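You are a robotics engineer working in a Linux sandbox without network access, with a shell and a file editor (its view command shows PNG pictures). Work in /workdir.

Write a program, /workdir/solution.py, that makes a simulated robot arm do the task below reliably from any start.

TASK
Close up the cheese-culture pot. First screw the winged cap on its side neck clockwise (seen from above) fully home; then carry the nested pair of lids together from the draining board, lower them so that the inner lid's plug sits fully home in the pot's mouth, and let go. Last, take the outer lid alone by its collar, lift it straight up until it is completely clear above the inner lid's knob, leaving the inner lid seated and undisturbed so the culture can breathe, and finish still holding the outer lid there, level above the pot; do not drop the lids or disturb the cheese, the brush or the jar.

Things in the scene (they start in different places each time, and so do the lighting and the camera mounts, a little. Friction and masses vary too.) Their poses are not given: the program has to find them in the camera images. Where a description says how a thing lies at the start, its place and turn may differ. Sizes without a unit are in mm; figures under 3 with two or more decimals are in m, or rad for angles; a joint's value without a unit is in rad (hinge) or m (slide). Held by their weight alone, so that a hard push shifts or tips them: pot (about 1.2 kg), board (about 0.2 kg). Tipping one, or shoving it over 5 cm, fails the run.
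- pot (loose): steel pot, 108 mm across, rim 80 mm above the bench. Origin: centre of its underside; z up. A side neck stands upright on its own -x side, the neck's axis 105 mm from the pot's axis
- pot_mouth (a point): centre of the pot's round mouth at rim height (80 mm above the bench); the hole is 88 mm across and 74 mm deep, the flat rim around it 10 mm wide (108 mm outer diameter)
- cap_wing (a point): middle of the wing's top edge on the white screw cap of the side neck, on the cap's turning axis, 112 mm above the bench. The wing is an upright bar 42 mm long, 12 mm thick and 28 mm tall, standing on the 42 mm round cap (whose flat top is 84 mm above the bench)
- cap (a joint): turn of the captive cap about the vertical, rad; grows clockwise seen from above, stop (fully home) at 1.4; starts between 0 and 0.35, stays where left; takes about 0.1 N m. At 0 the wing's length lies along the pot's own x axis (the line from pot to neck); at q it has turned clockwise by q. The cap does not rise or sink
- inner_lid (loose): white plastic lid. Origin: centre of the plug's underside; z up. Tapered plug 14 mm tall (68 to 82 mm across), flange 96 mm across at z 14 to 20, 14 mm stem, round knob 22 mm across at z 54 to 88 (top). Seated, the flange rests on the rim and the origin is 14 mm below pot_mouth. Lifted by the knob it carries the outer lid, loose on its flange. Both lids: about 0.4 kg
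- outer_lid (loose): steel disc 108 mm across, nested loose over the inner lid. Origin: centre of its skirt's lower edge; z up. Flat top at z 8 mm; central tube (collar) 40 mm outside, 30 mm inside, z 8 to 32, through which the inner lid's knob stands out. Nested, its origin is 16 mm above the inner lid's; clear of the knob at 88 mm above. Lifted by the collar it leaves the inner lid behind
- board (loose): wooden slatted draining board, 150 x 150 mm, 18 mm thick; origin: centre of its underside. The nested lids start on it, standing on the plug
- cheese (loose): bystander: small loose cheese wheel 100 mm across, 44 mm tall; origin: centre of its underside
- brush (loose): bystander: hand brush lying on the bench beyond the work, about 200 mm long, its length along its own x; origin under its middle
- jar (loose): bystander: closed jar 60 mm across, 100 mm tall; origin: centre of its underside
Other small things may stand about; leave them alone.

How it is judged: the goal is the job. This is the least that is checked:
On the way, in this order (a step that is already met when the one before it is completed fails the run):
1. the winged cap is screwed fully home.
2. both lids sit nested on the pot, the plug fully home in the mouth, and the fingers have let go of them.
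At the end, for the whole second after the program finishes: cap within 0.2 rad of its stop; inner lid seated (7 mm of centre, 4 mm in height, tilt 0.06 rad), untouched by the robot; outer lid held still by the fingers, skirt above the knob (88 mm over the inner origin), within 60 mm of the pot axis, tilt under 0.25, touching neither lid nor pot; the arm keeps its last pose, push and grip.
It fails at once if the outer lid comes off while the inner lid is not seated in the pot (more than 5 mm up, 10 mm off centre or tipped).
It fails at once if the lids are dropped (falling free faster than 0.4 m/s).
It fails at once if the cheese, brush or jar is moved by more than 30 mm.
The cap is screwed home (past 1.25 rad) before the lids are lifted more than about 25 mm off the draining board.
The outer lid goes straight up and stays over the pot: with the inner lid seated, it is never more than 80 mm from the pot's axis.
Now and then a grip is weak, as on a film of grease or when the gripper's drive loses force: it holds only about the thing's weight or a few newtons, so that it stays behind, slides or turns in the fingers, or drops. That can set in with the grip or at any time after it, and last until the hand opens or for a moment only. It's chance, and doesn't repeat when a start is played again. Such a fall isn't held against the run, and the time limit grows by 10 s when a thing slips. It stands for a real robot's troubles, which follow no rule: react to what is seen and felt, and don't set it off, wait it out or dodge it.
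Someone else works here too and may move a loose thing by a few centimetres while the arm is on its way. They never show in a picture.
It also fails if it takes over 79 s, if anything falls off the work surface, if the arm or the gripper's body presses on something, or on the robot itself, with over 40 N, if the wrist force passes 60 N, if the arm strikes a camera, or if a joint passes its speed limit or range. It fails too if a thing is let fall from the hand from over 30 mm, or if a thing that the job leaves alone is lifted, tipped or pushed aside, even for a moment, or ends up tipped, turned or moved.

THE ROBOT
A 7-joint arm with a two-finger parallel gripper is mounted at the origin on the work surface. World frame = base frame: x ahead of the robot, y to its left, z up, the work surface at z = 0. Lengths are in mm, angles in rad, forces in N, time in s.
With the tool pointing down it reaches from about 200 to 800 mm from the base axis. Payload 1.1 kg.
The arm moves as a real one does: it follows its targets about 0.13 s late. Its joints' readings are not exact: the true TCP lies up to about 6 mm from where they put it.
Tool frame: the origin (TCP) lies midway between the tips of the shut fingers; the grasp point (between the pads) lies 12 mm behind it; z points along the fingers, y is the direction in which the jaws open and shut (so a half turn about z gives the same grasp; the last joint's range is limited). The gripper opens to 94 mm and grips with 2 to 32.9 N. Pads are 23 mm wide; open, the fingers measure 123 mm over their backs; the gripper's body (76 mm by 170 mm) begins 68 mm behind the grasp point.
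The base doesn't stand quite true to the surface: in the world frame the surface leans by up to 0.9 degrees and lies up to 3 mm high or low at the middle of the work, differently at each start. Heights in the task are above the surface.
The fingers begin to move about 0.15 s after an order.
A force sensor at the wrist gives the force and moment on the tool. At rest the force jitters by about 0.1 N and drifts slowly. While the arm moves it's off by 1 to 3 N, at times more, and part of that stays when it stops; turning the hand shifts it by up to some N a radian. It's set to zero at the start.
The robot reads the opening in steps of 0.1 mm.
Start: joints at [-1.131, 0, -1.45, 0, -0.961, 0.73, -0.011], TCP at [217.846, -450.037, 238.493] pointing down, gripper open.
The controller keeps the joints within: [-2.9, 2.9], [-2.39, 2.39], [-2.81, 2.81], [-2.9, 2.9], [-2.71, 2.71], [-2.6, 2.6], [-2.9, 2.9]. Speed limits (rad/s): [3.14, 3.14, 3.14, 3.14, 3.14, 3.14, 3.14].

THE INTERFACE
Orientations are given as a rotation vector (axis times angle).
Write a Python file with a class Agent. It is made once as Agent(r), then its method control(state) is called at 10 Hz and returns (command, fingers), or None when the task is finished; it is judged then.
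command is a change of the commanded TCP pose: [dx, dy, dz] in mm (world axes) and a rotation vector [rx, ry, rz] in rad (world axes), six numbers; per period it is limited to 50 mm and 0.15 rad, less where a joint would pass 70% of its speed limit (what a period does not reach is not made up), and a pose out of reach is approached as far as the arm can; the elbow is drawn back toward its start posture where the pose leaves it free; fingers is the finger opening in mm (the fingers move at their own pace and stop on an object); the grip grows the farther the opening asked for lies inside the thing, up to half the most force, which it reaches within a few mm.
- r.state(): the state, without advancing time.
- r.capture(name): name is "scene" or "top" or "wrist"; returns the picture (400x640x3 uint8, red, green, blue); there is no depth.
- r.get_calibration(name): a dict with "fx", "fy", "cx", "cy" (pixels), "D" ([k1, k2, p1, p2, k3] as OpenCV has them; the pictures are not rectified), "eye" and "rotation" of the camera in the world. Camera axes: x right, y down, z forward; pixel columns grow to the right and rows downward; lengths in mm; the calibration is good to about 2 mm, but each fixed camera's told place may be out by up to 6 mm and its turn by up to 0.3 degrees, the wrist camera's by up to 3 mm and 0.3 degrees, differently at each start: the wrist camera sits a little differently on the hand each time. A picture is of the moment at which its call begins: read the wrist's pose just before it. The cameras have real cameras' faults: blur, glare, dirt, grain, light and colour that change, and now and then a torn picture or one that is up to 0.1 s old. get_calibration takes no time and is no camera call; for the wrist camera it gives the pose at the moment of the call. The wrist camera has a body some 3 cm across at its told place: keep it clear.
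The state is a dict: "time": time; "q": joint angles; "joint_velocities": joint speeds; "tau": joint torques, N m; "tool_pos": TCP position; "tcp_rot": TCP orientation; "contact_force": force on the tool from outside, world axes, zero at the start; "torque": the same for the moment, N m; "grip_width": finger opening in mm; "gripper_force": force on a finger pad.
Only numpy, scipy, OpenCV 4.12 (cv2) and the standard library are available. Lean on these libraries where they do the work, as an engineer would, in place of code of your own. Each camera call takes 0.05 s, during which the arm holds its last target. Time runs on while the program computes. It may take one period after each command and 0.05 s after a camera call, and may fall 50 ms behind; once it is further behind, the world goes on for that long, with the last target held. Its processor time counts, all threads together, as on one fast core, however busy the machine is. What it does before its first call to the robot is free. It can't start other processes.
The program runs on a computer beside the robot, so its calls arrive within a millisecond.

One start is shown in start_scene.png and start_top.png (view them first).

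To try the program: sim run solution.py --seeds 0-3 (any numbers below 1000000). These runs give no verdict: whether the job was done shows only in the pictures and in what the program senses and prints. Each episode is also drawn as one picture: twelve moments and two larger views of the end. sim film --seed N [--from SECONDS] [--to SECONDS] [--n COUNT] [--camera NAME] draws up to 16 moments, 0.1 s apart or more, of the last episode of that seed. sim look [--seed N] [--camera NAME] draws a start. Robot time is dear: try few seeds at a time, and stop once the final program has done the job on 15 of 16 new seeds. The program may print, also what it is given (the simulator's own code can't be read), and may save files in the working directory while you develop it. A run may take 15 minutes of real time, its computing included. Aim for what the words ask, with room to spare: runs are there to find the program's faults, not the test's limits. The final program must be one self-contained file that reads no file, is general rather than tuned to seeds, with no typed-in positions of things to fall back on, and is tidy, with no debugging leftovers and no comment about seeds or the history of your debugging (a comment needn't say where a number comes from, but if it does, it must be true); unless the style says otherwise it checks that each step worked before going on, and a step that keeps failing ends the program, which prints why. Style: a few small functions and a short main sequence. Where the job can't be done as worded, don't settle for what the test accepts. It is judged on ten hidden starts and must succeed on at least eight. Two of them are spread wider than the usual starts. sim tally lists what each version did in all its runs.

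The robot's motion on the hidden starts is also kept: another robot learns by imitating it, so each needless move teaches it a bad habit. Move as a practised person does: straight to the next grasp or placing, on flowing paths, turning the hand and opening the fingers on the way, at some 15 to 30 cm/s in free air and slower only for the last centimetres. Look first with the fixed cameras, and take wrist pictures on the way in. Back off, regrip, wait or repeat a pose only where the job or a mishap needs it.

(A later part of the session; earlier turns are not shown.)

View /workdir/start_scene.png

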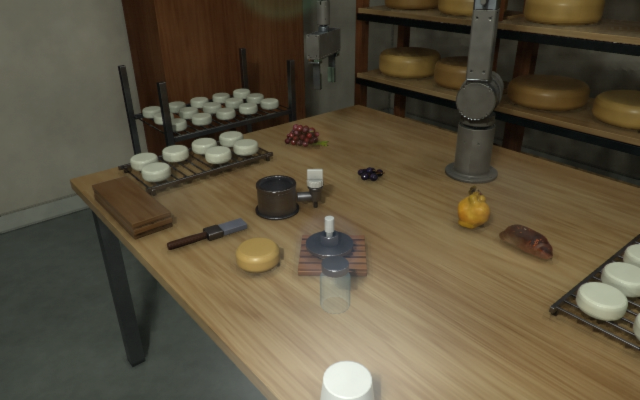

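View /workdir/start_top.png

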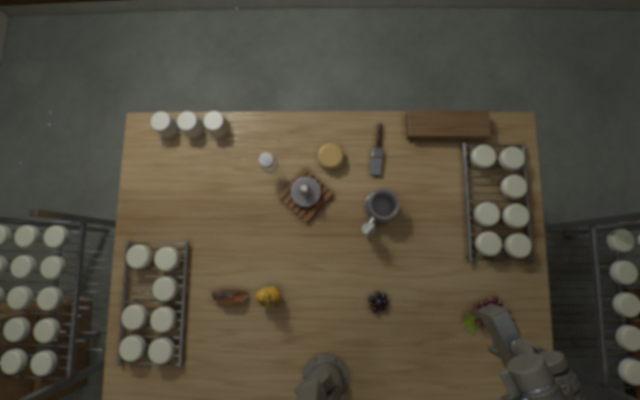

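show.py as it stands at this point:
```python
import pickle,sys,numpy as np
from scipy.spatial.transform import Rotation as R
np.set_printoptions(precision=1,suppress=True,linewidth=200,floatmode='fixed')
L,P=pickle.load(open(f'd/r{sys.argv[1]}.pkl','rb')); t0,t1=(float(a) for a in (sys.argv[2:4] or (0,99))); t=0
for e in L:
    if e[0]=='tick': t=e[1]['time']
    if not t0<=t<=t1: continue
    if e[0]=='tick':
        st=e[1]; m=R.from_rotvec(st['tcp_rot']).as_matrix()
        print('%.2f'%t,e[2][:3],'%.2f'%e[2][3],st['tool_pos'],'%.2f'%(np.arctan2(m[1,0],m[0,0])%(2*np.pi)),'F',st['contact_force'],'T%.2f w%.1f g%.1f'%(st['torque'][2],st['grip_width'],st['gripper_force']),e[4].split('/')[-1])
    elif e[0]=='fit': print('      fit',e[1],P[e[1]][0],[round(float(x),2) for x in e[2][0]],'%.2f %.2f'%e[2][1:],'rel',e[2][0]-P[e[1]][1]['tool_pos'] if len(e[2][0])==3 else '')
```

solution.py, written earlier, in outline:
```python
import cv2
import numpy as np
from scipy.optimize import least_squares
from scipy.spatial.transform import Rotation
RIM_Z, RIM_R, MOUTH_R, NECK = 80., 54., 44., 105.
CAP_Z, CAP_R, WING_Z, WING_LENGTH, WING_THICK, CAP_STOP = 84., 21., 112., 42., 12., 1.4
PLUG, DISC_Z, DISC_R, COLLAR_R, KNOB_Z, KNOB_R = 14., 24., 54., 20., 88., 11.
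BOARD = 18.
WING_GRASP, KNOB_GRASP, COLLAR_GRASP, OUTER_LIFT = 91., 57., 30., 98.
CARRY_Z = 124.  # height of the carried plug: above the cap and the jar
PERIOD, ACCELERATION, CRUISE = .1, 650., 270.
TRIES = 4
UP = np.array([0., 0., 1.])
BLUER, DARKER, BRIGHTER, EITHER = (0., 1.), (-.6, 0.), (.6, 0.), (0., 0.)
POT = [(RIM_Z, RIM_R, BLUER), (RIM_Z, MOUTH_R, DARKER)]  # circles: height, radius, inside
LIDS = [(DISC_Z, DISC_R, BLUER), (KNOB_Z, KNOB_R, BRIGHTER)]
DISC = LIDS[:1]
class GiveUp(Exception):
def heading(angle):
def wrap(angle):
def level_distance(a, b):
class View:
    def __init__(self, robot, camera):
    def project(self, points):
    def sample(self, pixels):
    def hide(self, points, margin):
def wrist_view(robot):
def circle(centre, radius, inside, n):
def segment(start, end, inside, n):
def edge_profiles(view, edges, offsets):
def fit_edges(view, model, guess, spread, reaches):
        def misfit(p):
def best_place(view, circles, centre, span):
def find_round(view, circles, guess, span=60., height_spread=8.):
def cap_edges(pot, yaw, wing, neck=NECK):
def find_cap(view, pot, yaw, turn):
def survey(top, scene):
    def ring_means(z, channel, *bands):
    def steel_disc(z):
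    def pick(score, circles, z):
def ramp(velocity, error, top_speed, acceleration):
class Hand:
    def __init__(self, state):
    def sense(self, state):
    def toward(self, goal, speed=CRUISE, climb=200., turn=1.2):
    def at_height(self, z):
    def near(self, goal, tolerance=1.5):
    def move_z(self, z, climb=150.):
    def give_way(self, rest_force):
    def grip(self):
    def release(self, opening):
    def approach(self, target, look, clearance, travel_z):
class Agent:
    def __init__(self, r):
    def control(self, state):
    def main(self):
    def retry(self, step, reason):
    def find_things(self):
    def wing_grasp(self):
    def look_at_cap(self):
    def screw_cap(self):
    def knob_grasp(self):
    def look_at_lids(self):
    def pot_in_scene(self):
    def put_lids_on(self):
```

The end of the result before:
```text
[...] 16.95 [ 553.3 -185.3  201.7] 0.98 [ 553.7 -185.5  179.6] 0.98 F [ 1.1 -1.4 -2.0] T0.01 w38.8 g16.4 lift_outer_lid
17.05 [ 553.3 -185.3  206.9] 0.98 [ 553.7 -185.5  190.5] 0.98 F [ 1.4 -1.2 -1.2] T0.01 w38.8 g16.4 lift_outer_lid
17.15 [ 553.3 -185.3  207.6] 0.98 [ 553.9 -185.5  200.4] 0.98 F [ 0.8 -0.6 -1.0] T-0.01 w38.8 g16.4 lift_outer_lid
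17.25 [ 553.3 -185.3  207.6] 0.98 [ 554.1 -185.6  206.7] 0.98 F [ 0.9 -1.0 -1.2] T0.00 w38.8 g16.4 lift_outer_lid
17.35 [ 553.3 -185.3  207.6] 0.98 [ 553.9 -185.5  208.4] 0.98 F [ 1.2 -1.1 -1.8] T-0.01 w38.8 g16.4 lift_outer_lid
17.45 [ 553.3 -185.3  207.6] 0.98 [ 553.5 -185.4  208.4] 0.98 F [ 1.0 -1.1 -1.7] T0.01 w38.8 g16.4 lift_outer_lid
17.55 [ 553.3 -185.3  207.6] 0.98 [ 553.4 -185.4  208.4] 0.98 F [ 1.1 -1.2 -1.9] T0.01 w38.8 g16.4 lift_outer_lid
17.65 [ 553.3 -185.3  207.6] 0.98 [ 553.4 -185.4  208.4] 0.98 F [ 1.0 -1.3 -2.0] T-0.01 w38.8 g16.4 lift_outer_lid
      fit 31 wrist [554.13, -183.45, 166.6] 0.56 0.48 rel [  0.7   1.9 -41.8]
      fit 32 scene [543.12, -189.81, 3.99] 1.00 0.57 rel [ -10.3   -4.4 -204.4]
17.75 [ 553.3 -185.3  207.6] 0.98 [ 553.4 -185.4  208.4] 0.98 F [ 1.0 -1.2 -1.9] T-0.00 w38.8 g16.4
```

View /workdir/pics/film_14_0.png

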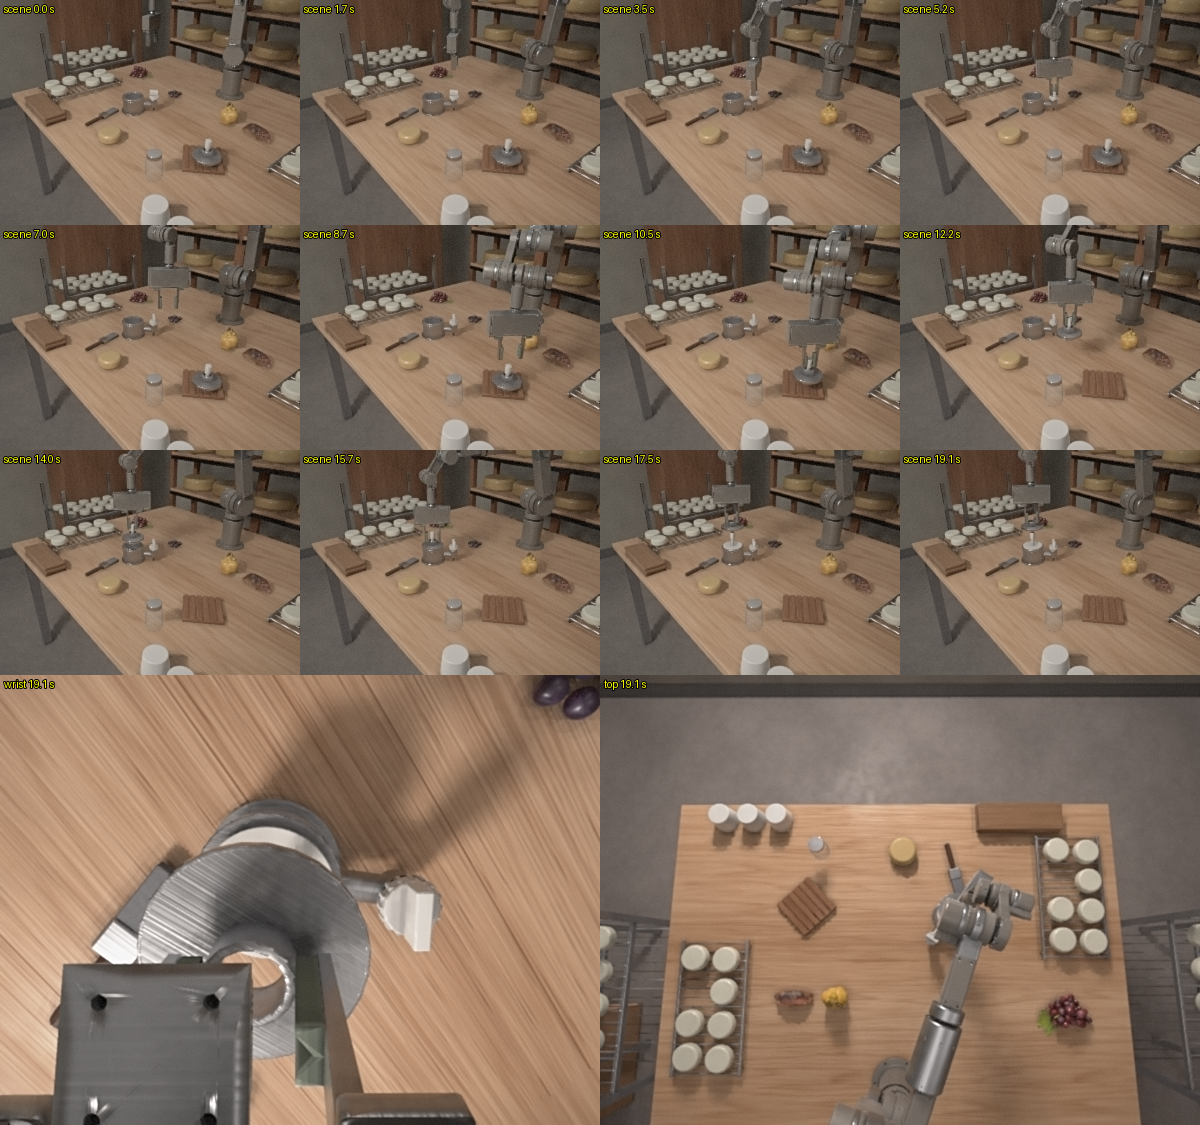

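```bash
cd /workdir; cat > off.py <<'E'
import pickle,numpy as np,cv2
import solution as S
class Fake:
    def __init__(s,p): s.p=p
    def state(s): return s.p[1]
    def get_calibration(s,n): return s.p[2]
    def capture(s,n): return s.p[3]
def load(t): return pickle.load(open(f'd/r{t}.pkl','rb'))
def view(p): return S.wrist_view(Fake(p)) if p[0]=='wrist' else S.View(Fake(p),p[0])
np.set_printoptions(precision=2,suppress=True,linewidth=200)
E
cat > t.py <<'E'
from off import *
ims=[]
for t in ('4302_208','4278_9'):
    L,P=load(t); pot=[e for e in L if e[0]=='fit'][0][2][0]
    sc=[p for p in P if p[0]=='scene']
    for p in sc[:3]+sc[-2:]: print(p[1]['time'],S.find_round(view(p),S.POT,pot*[1,1,0],30,.01))
    u,v=view(sc[0]).project(pot+[0,0,60]).astype(int)
    ims.append(np.hstack([cv2.resize(p[3][v-60:v+40,u-50:u+70,::-1],None,fx=5,fy=5,interpolation=cv2.INTER_CUBIC) for p in (sc[0],sc[1],sc[-1])]))
cv2.imwrite('d/o.png',np.vstack(ims))
E
python3 t.py; python3 show.py 4278_9 2 7;  python3 show.py 4278_9 11.5 15
```

View /workdir/d/o.png

```text
0.05 [ 540.89 -190.45   -0.  ]
10.05 [ 535.53 -198.37   -0.  ]
10.45 [ 535.34 -198.72   -0.  ]
14.05 [ 535.28 -199.35   -0.  ]
17.8 None
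0.05 [552.69  75.49  -0.  ]
9.8 [557.64  67.5   -0.  ]
10.2 [557.81  66.65  -0.  ]
12.2 [558.09  66.94  -0.  ]
15.95 [557.17  69.22  -0.  ]
2.00 [436.8 -16.2 205.5] 3.61 [411.8 -63.0 211.3] 3.46 F [ 0.4  1.7 -0.4] T-0.02 w44.0 g0.0 approach
2.10 [443.0  -3.9 195.6] 3.63 [423.0 -41.5 210.7] 3.54 F [0.4 1.9 0.2] T-0.02 w44.0 g0.0 approach
2.20 [447.0   4.0 185.7] 3.63 [431.5 -23.6 205.9] 3.59 F [ 1.2  2.3 -0.4] T-0.02 w44.0 g0.0 approach
      fit 2 wrist [539.2, 70.88, 1.57] 0.57 0.43 rel [ 100.8   81.0 -196.4]
      fit 2 wrist [0.65, 0.31] 1.00 0.92 rel 
2.30 [453.8   6.2 169.3] 3.59 [438.4 -10.1 197.9] 3.61 F [0.8 2.1 0.0] T-0.02 w44.0 g0.0 approach
2.45 [455.9   6.9 152.9] 3.51 [448.1   1.6 188.6] 3.62 F [-0.1  1.3  1.0] T-0.01 w44.0 g0.0 approach
      fit 3 wrist [539.78, 69.53, 1.6] 0.69 0.56 rel [  85.2   65.1 -175.0]
      fit 3 wrist [0.64, 0.3] 0.81 0.75 rel 
2.55 [455.6   6.8 140.1] 3.46 [454.5   4.5 176.7] 3.58 F [0.6 2.0 0.0] T-0.01 w44.0 g0.0 approach
2.70 [455.6   6.8 131.7] 3.44 [456.4   5.9 156.2] 3.51 F [0.2 1.2 0.5] T-0.04 w44.0 g0.0 approach
      fit 4 wrist [539.67, 69.8, 2.04] 0.68 0.51 rel [  82.4   63.9 -144.2]
      fit 4 wrist [0.65, 0.32] 0.67 0.58 rel 
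2.80 [455.5   7.0 120.9] 3.44 [457.3   5.9 146.2] 3.48 F [0.3 1.4 0.6] T-0.03 w44.0 g0.0 approach
2.95 [455.5   7.0 112.1] 3.44 [456.6   5.9 134.1] 3.45 F [-0.4  1.3  0.4] T-0.02 w44.0 g0.0 approach
      fit 5 wrist [539.52, 70.1, 2.35] 0.66 0.48 rel [  82.6   64.2 -123.0]
      fit 5 wrist [0.64, 0.31] 0.31 0.29 rel 
3.05 [455.3   7.3 104.7] 3.44 [456.9   5.9 125.4] 3.44 F [ 0.4  0.9 -0.1] T-0.02 w44.0 g0.0 approach
3.20 [455.3   7.3  99.2] 3.44 [455.4   6.6 113.1] 3.44 F [ 0.6  1.4 -0.3] T-0.03 w44.0 g0.0 approach
3.30 [455.3   7.3  93.8] 3.44 [455.9   7.0 107.3] 3.44 F [ 0.2  1.5 -0.0] T-0.03 w44.0 g0.0 approach
3.40 [455.3   7.3  93.8] 3.44 [455.6   7.0 101.3] 3.44 F [0.4 1.2 0.3] T-0.02 w44.0 g0.0 grip
3.50 [455.3   7.3  93.8] 3.44 [455.3   7.1  96.2] 3.44 F [ 0.4  1.6 -0.5] T-0.02 w44.0 g0.0 grip
3.60 [455.3   7.3  93.8] 3.44 [455.1   7.0  94.5] 3.44 F [ 0.6  1.6 -0.4] T-0.03 w39.6 g0.0 grip
3.70 [455.3   7.3  93.8] 3.44 [455.5   7.0  94.5] 3.44 F [ 0.6  1.5 -0.1] T-0.04 w21.9 g0.0 grip
3.80 [455.3   7.3  93.8] 3.44 [455.5   7.0  94.5] 3.44 F [-0.2  0.5  0.3] T-0.06 w11.9 g16.4 grip
3.90 [455.3   7.3  93.8] 3.40 [455.5   7.0  94.5] 3.44 F [-0.4  0.5  0.3] T-0.05 w11.9 g16.4 screw_cap
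4.00 [455.3   7.3  93.8] 3.32 [455.5   7.0  94.5] 3.44 F [-0.8  1.7  0.4] T0.05 w11.9 g16.4 screw_cap
4.10 [455.3   7.3  93.8] 3.20 [455.4   7.0  94.5] 3.40 F [-0.9  2.1  0.5] T0.07 w11.9 g16.4 screw_cap
4.20 [455.3   7.4  93.8] 3.08 [455.4   7.1  94.5] 3.33 F [-0.9  2.7  0.9] T0.09 w11.9 g16.4 screw_cap
4.30 [455.3   7.4  93.8] 2.96 [455.5   7.1  94.5] 3.22 F [-0.2  3.7  0.6] T0.09 w11.9 g16.4 screw_cap
4.40 [455.4   7.5  93.8] 2.84 [455.5   7.1  94.5] 3.11 F [-0.2  3.6  0.9] T0.10 w11.9 g16.4 screw_cap
4.50 [455.4   7.6  93.8] 2.72 [455.6   7.1  94.5] 2.99 F [-0.3  3.2  0.6] T0.10 w11.9 g16.4 screw_cap
4.60 [455.4   7.6  93.8] 2.60 [455.6   7.1  94.5] 2.87 F [0.7 2.7 0.1] T0.09 w11.9 g16.4 screw_cap
4.70 [455.4   7.6  93.8] 2.51 [455.7   7.1  94.5] 2.75 F [ 0.6  2.2 -1.3] T0.09 w11.9 g16.4 screw_cap
4.80 [455.4   7.6  93.8] 2.46 [455.8   7.1  94.5] 2.63 F [ 0.2  2.9 -0.9] T0.09 w11.9 g16.4 screw_cap
4.90 [455.4   7.7  93.8] 2.43 [455.8   7.1  94.5] 2.54 F [ 0.2  2.7 -1.5] T0.09 w11.9 g16.4 screw_cap
5.00 [455.4   7.7  93.8] 2.40 [455.9   7.1  94.5] 2.48 F [ 0.2  2.0 -1.6] T0.09 w11.9 g16.4 screw_cap
5.10 [455.4   7.7  93.8] 2.38 [455.9   7.1  94.5] 2.44 F [ 0.9  2.7 -2.3] T0.08 w11.9 g16.4 screw_cap
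5.20 [455.4   7.7  93.8] 2.35 [456.0   7.1  94.5] 2.41 F [ 0.3  2.5 -2.0] T0.08 w11.9 g16.4 screw_cap
5.30 [455.4   7.7  93.8] 2.33 [456.0   7.1  94.5] 2.38 F [ 0.5  2.3 -2.2] T0.09 w11.9 g16.4 screw_cap
5.40 [455.4   7.7  93.8] 2.30 [455.9   7.1  94.5] 2.36 F [-0.1  2.3  1.7] T0.17 w11.9 g16.5 screw_cap
5.50 [455.4   7.7  93.8] 2.28 [456.1   7.3  94.5] 2.33 F [-0.2  1.9  1.0] T0.19 w11.9 g16.5 screw_cap
5.60 [455.4   7.7  93.8] 2.28 [456.1   7.7  94.5] 2.31 F [-0.2  2.7  0.6] T0.20 w11.9 g16.5 release
5.70 [455.4   7.7  93.8] 2.28 [456.1   7.7  94.5] 2.29 F [ 0.2  2.1 -0.1] T0.16 w11.9 g16.4 release
5.80 [455.4   7.7  93.8] 2.28 [455.9   7.6  94.5] 2.28 F [0.2 0.8 0.1] T-0.01 w16.3 g0.0 release
5.90 [455.4   7.7 100.3] 2.28 [455.8   7.6  94.5] 2.28 F [0.1 0.2 0.1] T-0.01 w34.0 g0.0 approach
6.00 [455.4   7.7 113.3] 2.28 [455.4   7.6  94.5] 2.28 F [-0.2 -0.1  0.2] T0.00 w42.8 g0.0 approach
6.10 [455.4   7.7 132.8] 2.28 [452.9   7.6  95.1] 2.28 F [ 0.3  0.5 -1.0] T-0.00 w48.3 g0.0 approach
6.20 [455.4   7.7 152.8] 2.28 [451.1   7.6 105.5] 2.28 F [-0.4  0.9 -0.7] T0.00 w55.1 g0.0 approach
6.30 [459.7   2.8 172.8] 2.28 [453.6   7.6 126.2] 2.28 F [ 0.6  0.3 -0.6] T-0.00 w55.9 g0.0 approach
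6.40 [468.3  -6.9 188.4] 2.28 [455.9   7.6 148.7] 2.28 F [0.1 1.2 0.5] T-0.01 w55.9 g0.0 approach
6.50 [481.2 -21.5 199.1] 2.28 [459.8   6.1 169.4] 2.29 F [ 0.1  0.4 -1.0] T0.00 w56.0 g0.0 approach
6.60 [498.4 -41.0 204.9] 2.28 [468.3  -1.4 189.4] 2.29 F [0.0 0.9 0.1] T-0.01 w56.0 g0.0 approach
6.70 [516.3 -61.2 206.0] 2.28 [478.6 -14.3 202.2] 2.29 F [-1.6 -0.6  0.8] T-0.00 w56.0 g0.0 approach
6.80 [534.2 -81.5 206.0] 2.28 [494.1 -31.7 209.1] 2.29 F [-0.4  1.1 -0.8] T-0.00 w56.0 g0.0 approach
6.90 [ 552.0 -101.7  206.0] 2.28 [511.8 -51.3 211.6] 2.29 F [ 0.3  0.3 -0.3] T-0.00 w56.0 g0.0 approach
7.00 [ 569.9 -122.0  206.0] 2.28 [529.5 -71.3 211.8] 2.29 F [-0.1  0.2 -0.1] T-0.01 w56.0 g0.0 approach
11.55 [566.2   5.9 182.1] 2.28 [585.2 -37.6 184.1] 2.28 F [ 1.0 -1.4 -2.8] T-0.00 w21.5 g16.4 put_lids_on
11.65 [557.1  27.9 182.1] 2.28 [578.2 -21.6 182.9] 2.28 F [ 0.2 -1.1 -3.7] T-0.01 w21.5 g16.4 put_lids_on
      fit 19 wrist [568.28, 1.76, 124.04] 0.61 0.53 rel [ -0.5   1.9 -58.7]
      fit 20 scene [560.67, 69.89, 1.93] 1.00 0.82 rel [  -3.7   59.0 -181.0]
11.75 [549.8  45.3 182.1] 2.28 [568.8  -0.1 182.7] 2.28 F [ 0.3 -0.2 -3.4] T-0.01 w21.5 g16.4 put_lids_on
11.95 [544.6  58.0 182.1] 2.28 [557.3  28.7 183.5] 2.28 F [ 1.1 -0.9 -3.1] T-0.01 w21.5 g16.4 put_lids_on
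12.05 [541.1  66.2 179.9] 2.28 [552.1  40.8 182.8] 2.28 F [ 0.9  0.0 -3.7] T0.00 w21.5 g16.4 put_lids_on
      fit 21 wrist [545.43, 56.42, 124.02] 0.61 0.58 rel [ -0.7   2.3 -58.5]
      fit 22 scene [560.59, 69.5, 1.88] 1.00 0.79 rel [  16.5    9.9 -180.2]
12.15 [539.6  70.0 171.2] 2.28 [546.1  54.2 182.5] 2.28 F [ 0.1  0.8 -3.8] T-0.00 w21.5 g16.4 put_lids_on
12.35 [539.5  70.1 160.0] 2.28 [541.3  66.5 180.1] 2.28 F [ 0.7 -0.1 -2.9] T-0.01 w21.5 g16.4 put_lids_on
12.45 [539.5  70.1 153.0] 2.28 [539.3  68.6 173.9] 2.28 F [ 0.4  0.6 -2.8] T-0.00 w21.5 g16.4 put_lids_on
12.55 [539.5  70.1 146.0] 2.28 [538.3  69.4 165.7] 2.28 F [ 0.4  0.4 -3.3] T-0.02 w21.5 g16.4 put_lids_on
12.65 [539.5  70.1 139.0] 2.28 [539.3  69.6 158.7] 2.28 F [ 0.3  0.5 -2.8] T-0.01 w21.5 g16.4 put_lids_on
12.75 [539.5  70.1 133.8] 2.28 [539.6  69.6 150.6] 2.28 F [-0.2 -0.2 -3.0] T-0.00 w21.5 g16.4 put_lids_on
12.85 [539.5  70.1 130.7] 2.28 [539.5  69.6 142.6] 2.28 F [ 0.5  0.5 -3.6] T-0.02 w21.5 g16.4 put_lids_on
12.95 [539.5  70.1 130.7] 2.28 [541.3  69.7 138.3] 2.28 F [ 1.0 -2.9  8.5] T0.04 w21.5 g16.4 release
13.05 [539.5  70.1 130.7] 2.28 [542.5  69.7 137.2] 2.28 F [ 0.4 -4.9 11.0] T0.01 w21.5 g16.4 release
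13.15 [539.5  70.1 130.7] 2.28 [542.3  69.8 135.3] 2.28 F [ 0.4 -0.3  0.8] T-0.01 w26.1 g0.0 release
      fit 23 wrist [546.06, 51.85, 71.89] 0.68 0.21 rel [  5.6 -17.8 -60.5]
13.25 [539.5  70.1 124.7] 2.28 [540.5  69.6 132.4] 2.28 F [0.6 0.4 0.1] T-0.02 w43.7 g0.0 move_z
13.40 [539.5  70.1 118.7] 2.28 [540.3  69.6 131.1] 2.28 F [0.5 0.2 0.6] T-0.01 w60.9 g0.0 move_z
13.50 [539.5  70.1 112.7] 2.28 [539.6  69.5 126.8] 2.28 F [-0.0  0.5  0.4] T-0.01 w61.9 g0.0 move_z
13.60 [539.5  70.1 110.2] 2.28 [539.4  69.5 120.5] 2.28 F [ 0.2 -0.1 -0.0] T-0.01 w62.0 g0.0 move_z
13.70 [539.5  70.1 110.2] 2.28 [539.2  69.5 114.6] 2.28 F [ 0.2  0.2 -0.6] T-0.02 w62.0 g0.0 grip
13.80 [539.5  70.1 110.2] 2.28 [539.1  69.5 111.2] 2.28 F [ 0.5  0.2 -0.4] T0.00 w62.0 g0.0 grip
13.90 [539.5  70.1 110.2] 2.28 [539.4  69.5 110.7] 2.28 F [ 0.4  0.5 -0.1] T-0.01 w57.6 g0.0 grip
14.00 [539.7  70.4 110.2] 2.28 [540.3  70.0 110.9] 2.28 F [2.8 6.1 1.1] T0.06 w40.1 g13.7 grip
14.10 [539.7  70.4 113.2] 2.28 [540.4  70.1 110.8] 2.28 F [0.6 2.2 0.5] T-0.00 w39.9 g16.4 lift_outer_lid
14.20 [539.7  70.4 117.1] 2.28 [540.4  70.1 110.9] 2.28 F [0.8 2.2 0.5] T0.01 w39.9 g16.4 lift_outer_lid
14.30 [539.7  70.4 122.1] 2.28 [540.0  70.0 110.9] 2.28 F [1.7 2.6 0.9] T0.04 w39.9 g16.5 lift_outer_lid
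14.40 [539.7  70.4 128.7] 2.28 [538.4  69.8 111.7] 2.28 F [ 1.0  2.2 -0.3] T0.01 w39.9 g16.4 lift_outer_lid
14.50 [539.7  70.4 137.3] 2.28 [536.7  69.6 115.2] 2.28 F [ 0.8  1.0 -4.3] T-0.01 w39.9 g16.4 lift_outer_lid
14.60 [539.7  70.4 148.3] 2.28 [536.9  69.6 122.8] 2.28 F [ 0.6  0.5 -4.3] T-0.01 w39.9 g16.4 lift_outer_lid
14.70 [539.7  70.4 159.3] 2.28 [538.1  69.7 133.4] 2.28 F [ 0.8  0.0 -4.0] T-0.00 w39.9 g16.4 lift_outer_lid
14.80 [539.7  70.4 170.3] 2.28 [539.1  69.8 145.6] 2.28 F [ 0.6  0.1 -3.7] T-0.00 w39.9 g16.4 lift_outer_lid
14.90 [539.7  70.4 181.3] 2.28 [539.7  69.9 157.7] 2.28 F [ 0.3  0.0 -3.5] T-0.01 w39.9 g16.4 lift_outer_lid
15.00 [539.7  70.4 192.3] 2.28 [539.8  69.9 169.1] 2.28 F [ 0.6 -0.2 -3.1] T-0.01 w39.9 g16.4 lift_outer_lid
```

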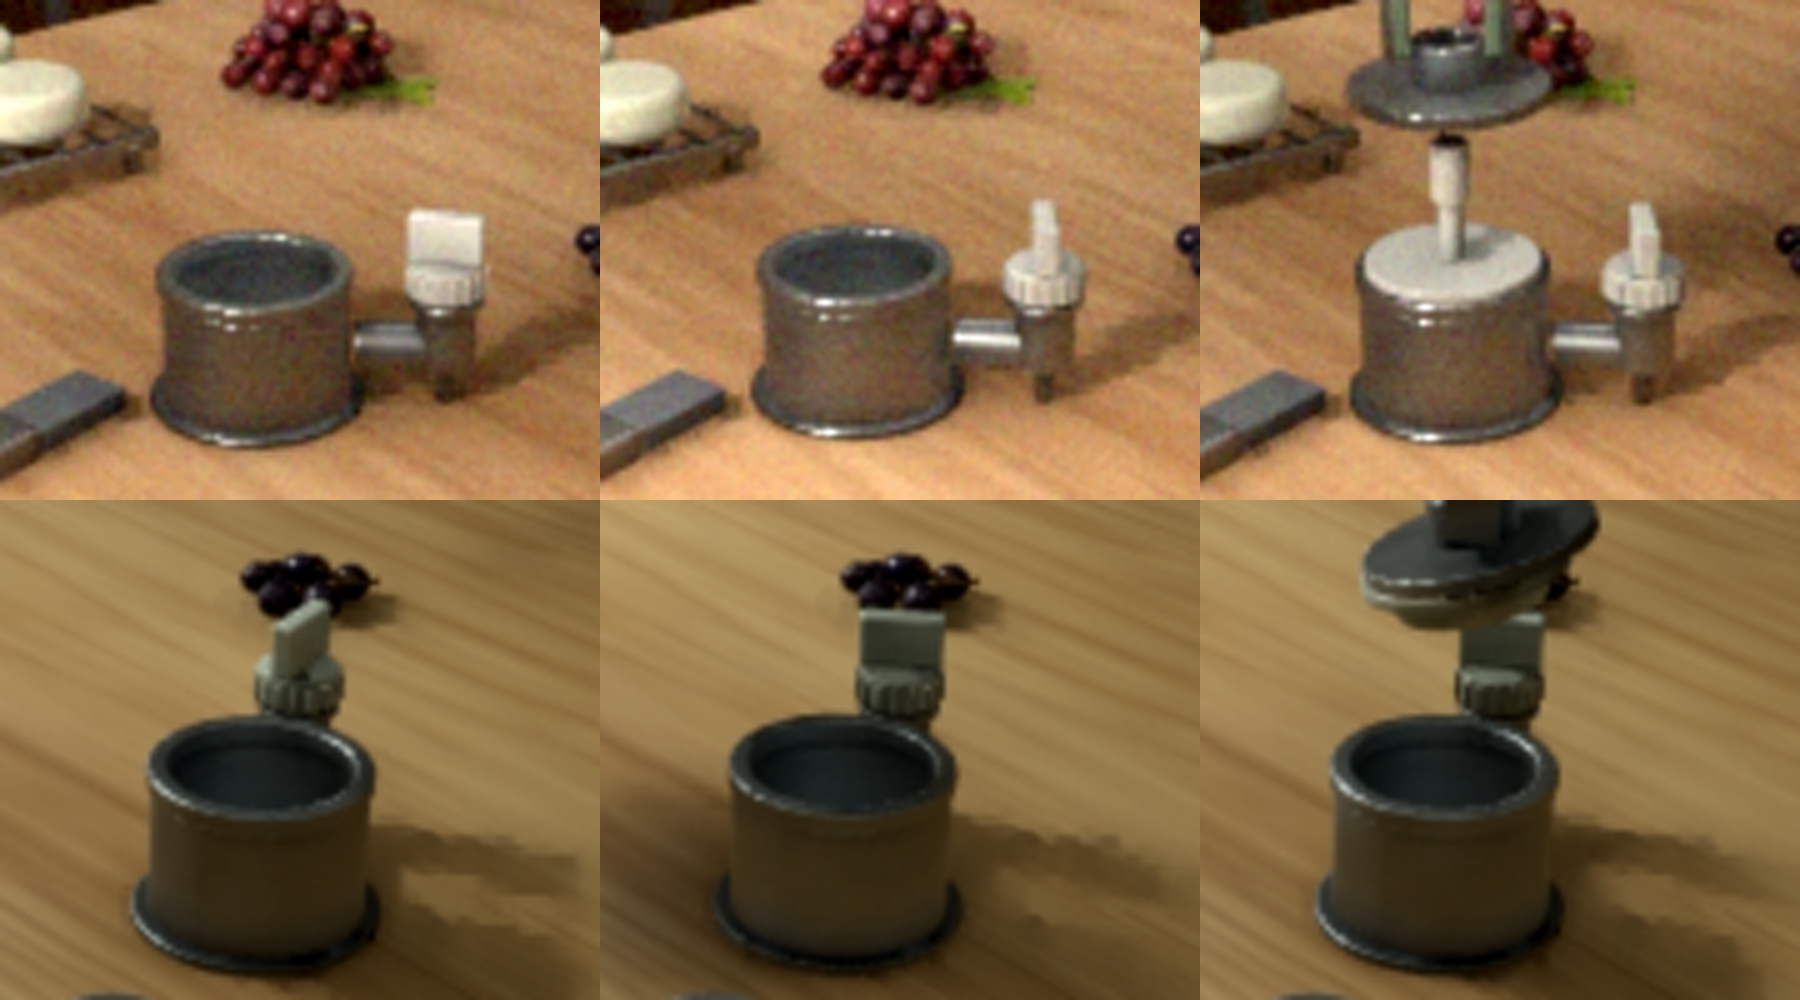

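```bash
cd /workdir; cat > t.py <<'E'
from off import *
np.set_printoptions(precision=1,floatmode='fixed')
L,P=load('4302_208')
for a,b in ((14.9,17.4),(5.6,6.4)):
  q0=None
  for e in L:
    if e[0]=='tick' and a<e[1]['time']<b:
        st=e[1]
        if q0 is None: q0=st['q']; print(np.round(q0*100))
        print('%.2f'%st['time'],e[2][:3],st['tool_pos'],(st['q']-q0)*1000,st['tau'])
E
python3 t.py
```

```text
[ -33.0   28.0 -138.0   -0.0  -81.0   66.0  183.0]
15.00 [ 553.3 -185.3  125.3] [ 554.5 -186.4  133.0] [0.0 0.0 0.0 0.0 0.0 0.0 0.0] [ -7.8 -12.6  10.4   0.4   2.2  -0.5  -0.2]
15.15 [ 553.3 -185.3  119.3] [ 553.9 -186.1  131.7] [ 0.0  1.1 -1.4  0.0  0.0 -0.4 -0.0] [-7.8 -9.8  8.1  0.6  2.4 -0.9 -0.0]
15.25 [ 553.3 -185.3  113.3] [ 553.7 -186.1  127.5] [ 0.0  3.8 -7.0  0.0  1.9 -6.4  0.0] [ -7.8 -10.4   8.7   0.8   2.6  -0.8  -0.1]
15.35 [ 553.3 -185.3  109.6] [ 553.3 -185.9  121.2] [  0.0   8.3 -15.1   0.0   5.7 -13.9  -0.0] [ -7.8 -11.5   9.4   0.9   2.6  -0.8  -0.2]
15.45 [ 553.3 -185.3  109.6] [ 553.1 -185.8  115.1] [  0.0  12.9 -22.6   0.0   9.5 -21.3  -0.0] [ -7.8 -12.6  10.0   1.0   2.5  -0.9  -0.1]
15.55 [ 553.3 -185.3  109.6] [ 552.9 -185.8  111.0] [  0.0  16.0 -27.6   0.0  12.0 -26.2  -0.0] [ -7.7 -13.6  10.6   1.2   2.6  -0.7   0.0]
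15.65 [ 553.3 -185.3  109.6] [ 553.0 -185.8  110.1] [  0.0  16.7 -28.7   0.0  12.8 -27.7  -0.0] [ -7.7 -12.6   9.8   1.3   2.6  -0.8  -0.0]
15.75 [ 553.3 -185.3  109.6] [ 553.4 -186.0  110.2] [ -0.0  16.8 -28.6  -0.0  13.2 -28.5  -0.0] [ -7.7 -13.1  10.0   1.3   2.1  -0.5  -0.0]
15.85 [ 553.3 -185.3  109.6] [ 553.4 -185.9  110.2] [  0.0  16.7 -28.6   0.3  13.2 -28.4   0.0] [ -7.7 -13.2  10.3   1.3   2.3  -0.7   0.0]
15.95 [ 553.3 -185.3  112.6] [ 553.4 -185.9  110.1] [  0.0  16.7 -28.6   0.3  13.2 -28.4  -0.0] [ -7.9 -13.2  10.6   1.4   2.3  -0.6  -0.0]
16.05 [ 553.3 -185.3  116.5] [ 553.4 -185.9  110.1] [  0.0  16.7 -28.6   0.3  13.2 -28.4   0.0] [ -7.8 -15.9  12.9   1.4   1.7  -0.3   0.0]
16.15 [ 553.3 -185.3  121.6] [ 553.4 -185.8  110.2] [  0.0  16.7 -28.6   0.3  13.3 -28.1  -0.0] [ -7.9 -22.5  18.8   1.4   0.7   1.0  -0.0]
16.25 [ 553.3 -185.3  128.2] [ 551.8 -185.3  110.6] [  0.0  16.8 -27.6   0.3  12.5 -22.2   0.0] [ -7.8 -32.1  24.2   1.6  -0.2   0.9   0.1]
16.35 [ 553.3 -185.3  136.7] [ 551.0 -185.0  114.4] [  0.0  15.6 -20.5   0.3   7.2 -15.0   0.0] [ -7.9 -37.4  24.2   1.5   0.0   1.1   0.0]
16.45 [ 553.3 -185.3  147.7] [ 551.8 -184.8  122.9] [ 0.0  9.5 -9.6  1.5  1.6 -5.8 -0.0] [ -7.8 -35.3  23.8   1.0   0.1   0.9   0.0]
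16.55 [ 553.3 -185.3  158.7] [ 552.9 -185.2  133.6] [ 0.0  1.6  3.7  1.5 -4.3  5.5 -0.0] [ -7.9 -34.2  23.8   1.0   0.1   0.9   0.1]
16.65 [ 553.3 -185.3  169.7] [ 553.3 -185.4  145.5] [  0.0  -6.4  19.2   1.5 -11.4  19.6  -0.0] [ -7.8 -33.3  23.5   0.7   0.0   0.9   0.0]
16.75 [ 553.3 -185.3  180.7] [ 553.7 -185.5  157.3] [  0.0 -13.5  35.7   1.5 -18.4  34.7   0.0] [ -7.9 -33.0  23.3   0.6   0.1   0.8   0.1]
16.85 [ 553.3 -185.3  191.7] [ 553.7 -185.5  168.6] [  0.0 -19.4  52.6   1.4 -25.1  50.2   0.0] [ -7.9 -33.1  23.5   0.5   0.0   0.8   0.1]
16.95 [ 553.3 -185.3  201.7] [ 553.7 -185.5  179.6] [  0.0 -24.2  69.9   1.5 -31.6  66.1  -0.0] [ -8.0 -33.1  23.6   0.4   0.1   0.8   0.2]
17.05 [ 553.3 -185.3  206.9] [ 553.7 -185.5  190.5] [  0.0 -28.4  87.7   1.5 -37.6  82.0  -0.0] [ -8.0 -32.7  23.4   0.3   0.2   0.8   0.1]
17.15 [ 553.3 -185.3  207.6] [ 553.9 -185.5  200.4] [  0.0 -31.8 104.3   1.4 -42.5  96.2   0.0] [ -8.0 -31.8  21.9   0.2   0.2   0.7   0.0]
17.25 [ 553.3 -185.3  207.6] [ 554.1 -185.6  206.7] [  0.0 -33.8 114.9   1.4 -45.4 105.0  -0.0] [ -8.0 -31.3  21.1   0.0   0.3   0.8   0.2]
17.35 [ 553.3 -185.3  207.6] [ 553.9 -185.5  208.4] [  0.0 -34.2 117.9   1.5 -46.5 108.2   0.0] [ -8.0 -32.0  22.3  -0.1   0.3   0.8   0.1]
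[ -26.0    4.0 -172.0    0.0  -87.0   51.0  190.0]
5.65 [ 470.8 -120.4   95.0] [ 471.5 -120.9   95.8] [0.0 0.0 0.0 0.0 0.0 0.0 0.0] [-8.7 -9.4  8.6 -1.1  1.2  0.7  0.1]
5.75 [ 470.8 -120.4  101.5] [ 471.4 -120.9   95.8] [-0.0  0.0  0.0 -0.0  0.0  0.2  1.0] [-8.7 -9.5  8.5 -1.1  1.1  0.8  0.2]
5.85 [ 470.8 -120.4  114.5] [ 471.0 -120.8   95.8] [-0.0  0.0  0.0 -0.0  0.0  1.7  1.1] [ -8.7 -16.5  13.2  -1.0   0.1   1.0   0.2]
5.95 [ 470.8 -120.4  134.0] [ 467.7 -119.9   96.0] [-0.0 -0.4  0.5 -0.0 -3.5  9.4  1.1] [ -8.7 -32.5  25.8  -1.1  -0.2   0.9   0.2]
6.05 [ 470.8 -120.4  154.0] [ 465.8 -119.4  105.8] [ -0.0  -8.7  14.2  -0.0 -15.6  25.6   1.1] [ -8.6 -32.2  26.5  -1.1  -0.2   0.9   0.2]
6.15 [ 472.7 -114.1  174.0] [ 468.6 -120.1  126.7] [ -0.0 -25.1  43.1  -0.0 -29.9  49.0   1.1] [ -8.7 -26.7  23.3  -1.1  -0.2   0.9   0.1]
6.25 [ 476.3 -101.6  189.3] [ 470.7 -120.7  149.6] [ -0.0 -41.4  76.1  -0.0 -45.3  75.9   2.6] [  3.5 -23.8  22.5  -1.2  -0.3   0.9   0.2]
6.35 [481.8 -82.9 199.6] [ 472.0 -119.1  170.2] [  4.0 -53.0 108.5  -0.1 -59.2 103.2  14.5] [ 15.2 -22.8  21.9  -1.2  -0.1   0.9   0.2]
```

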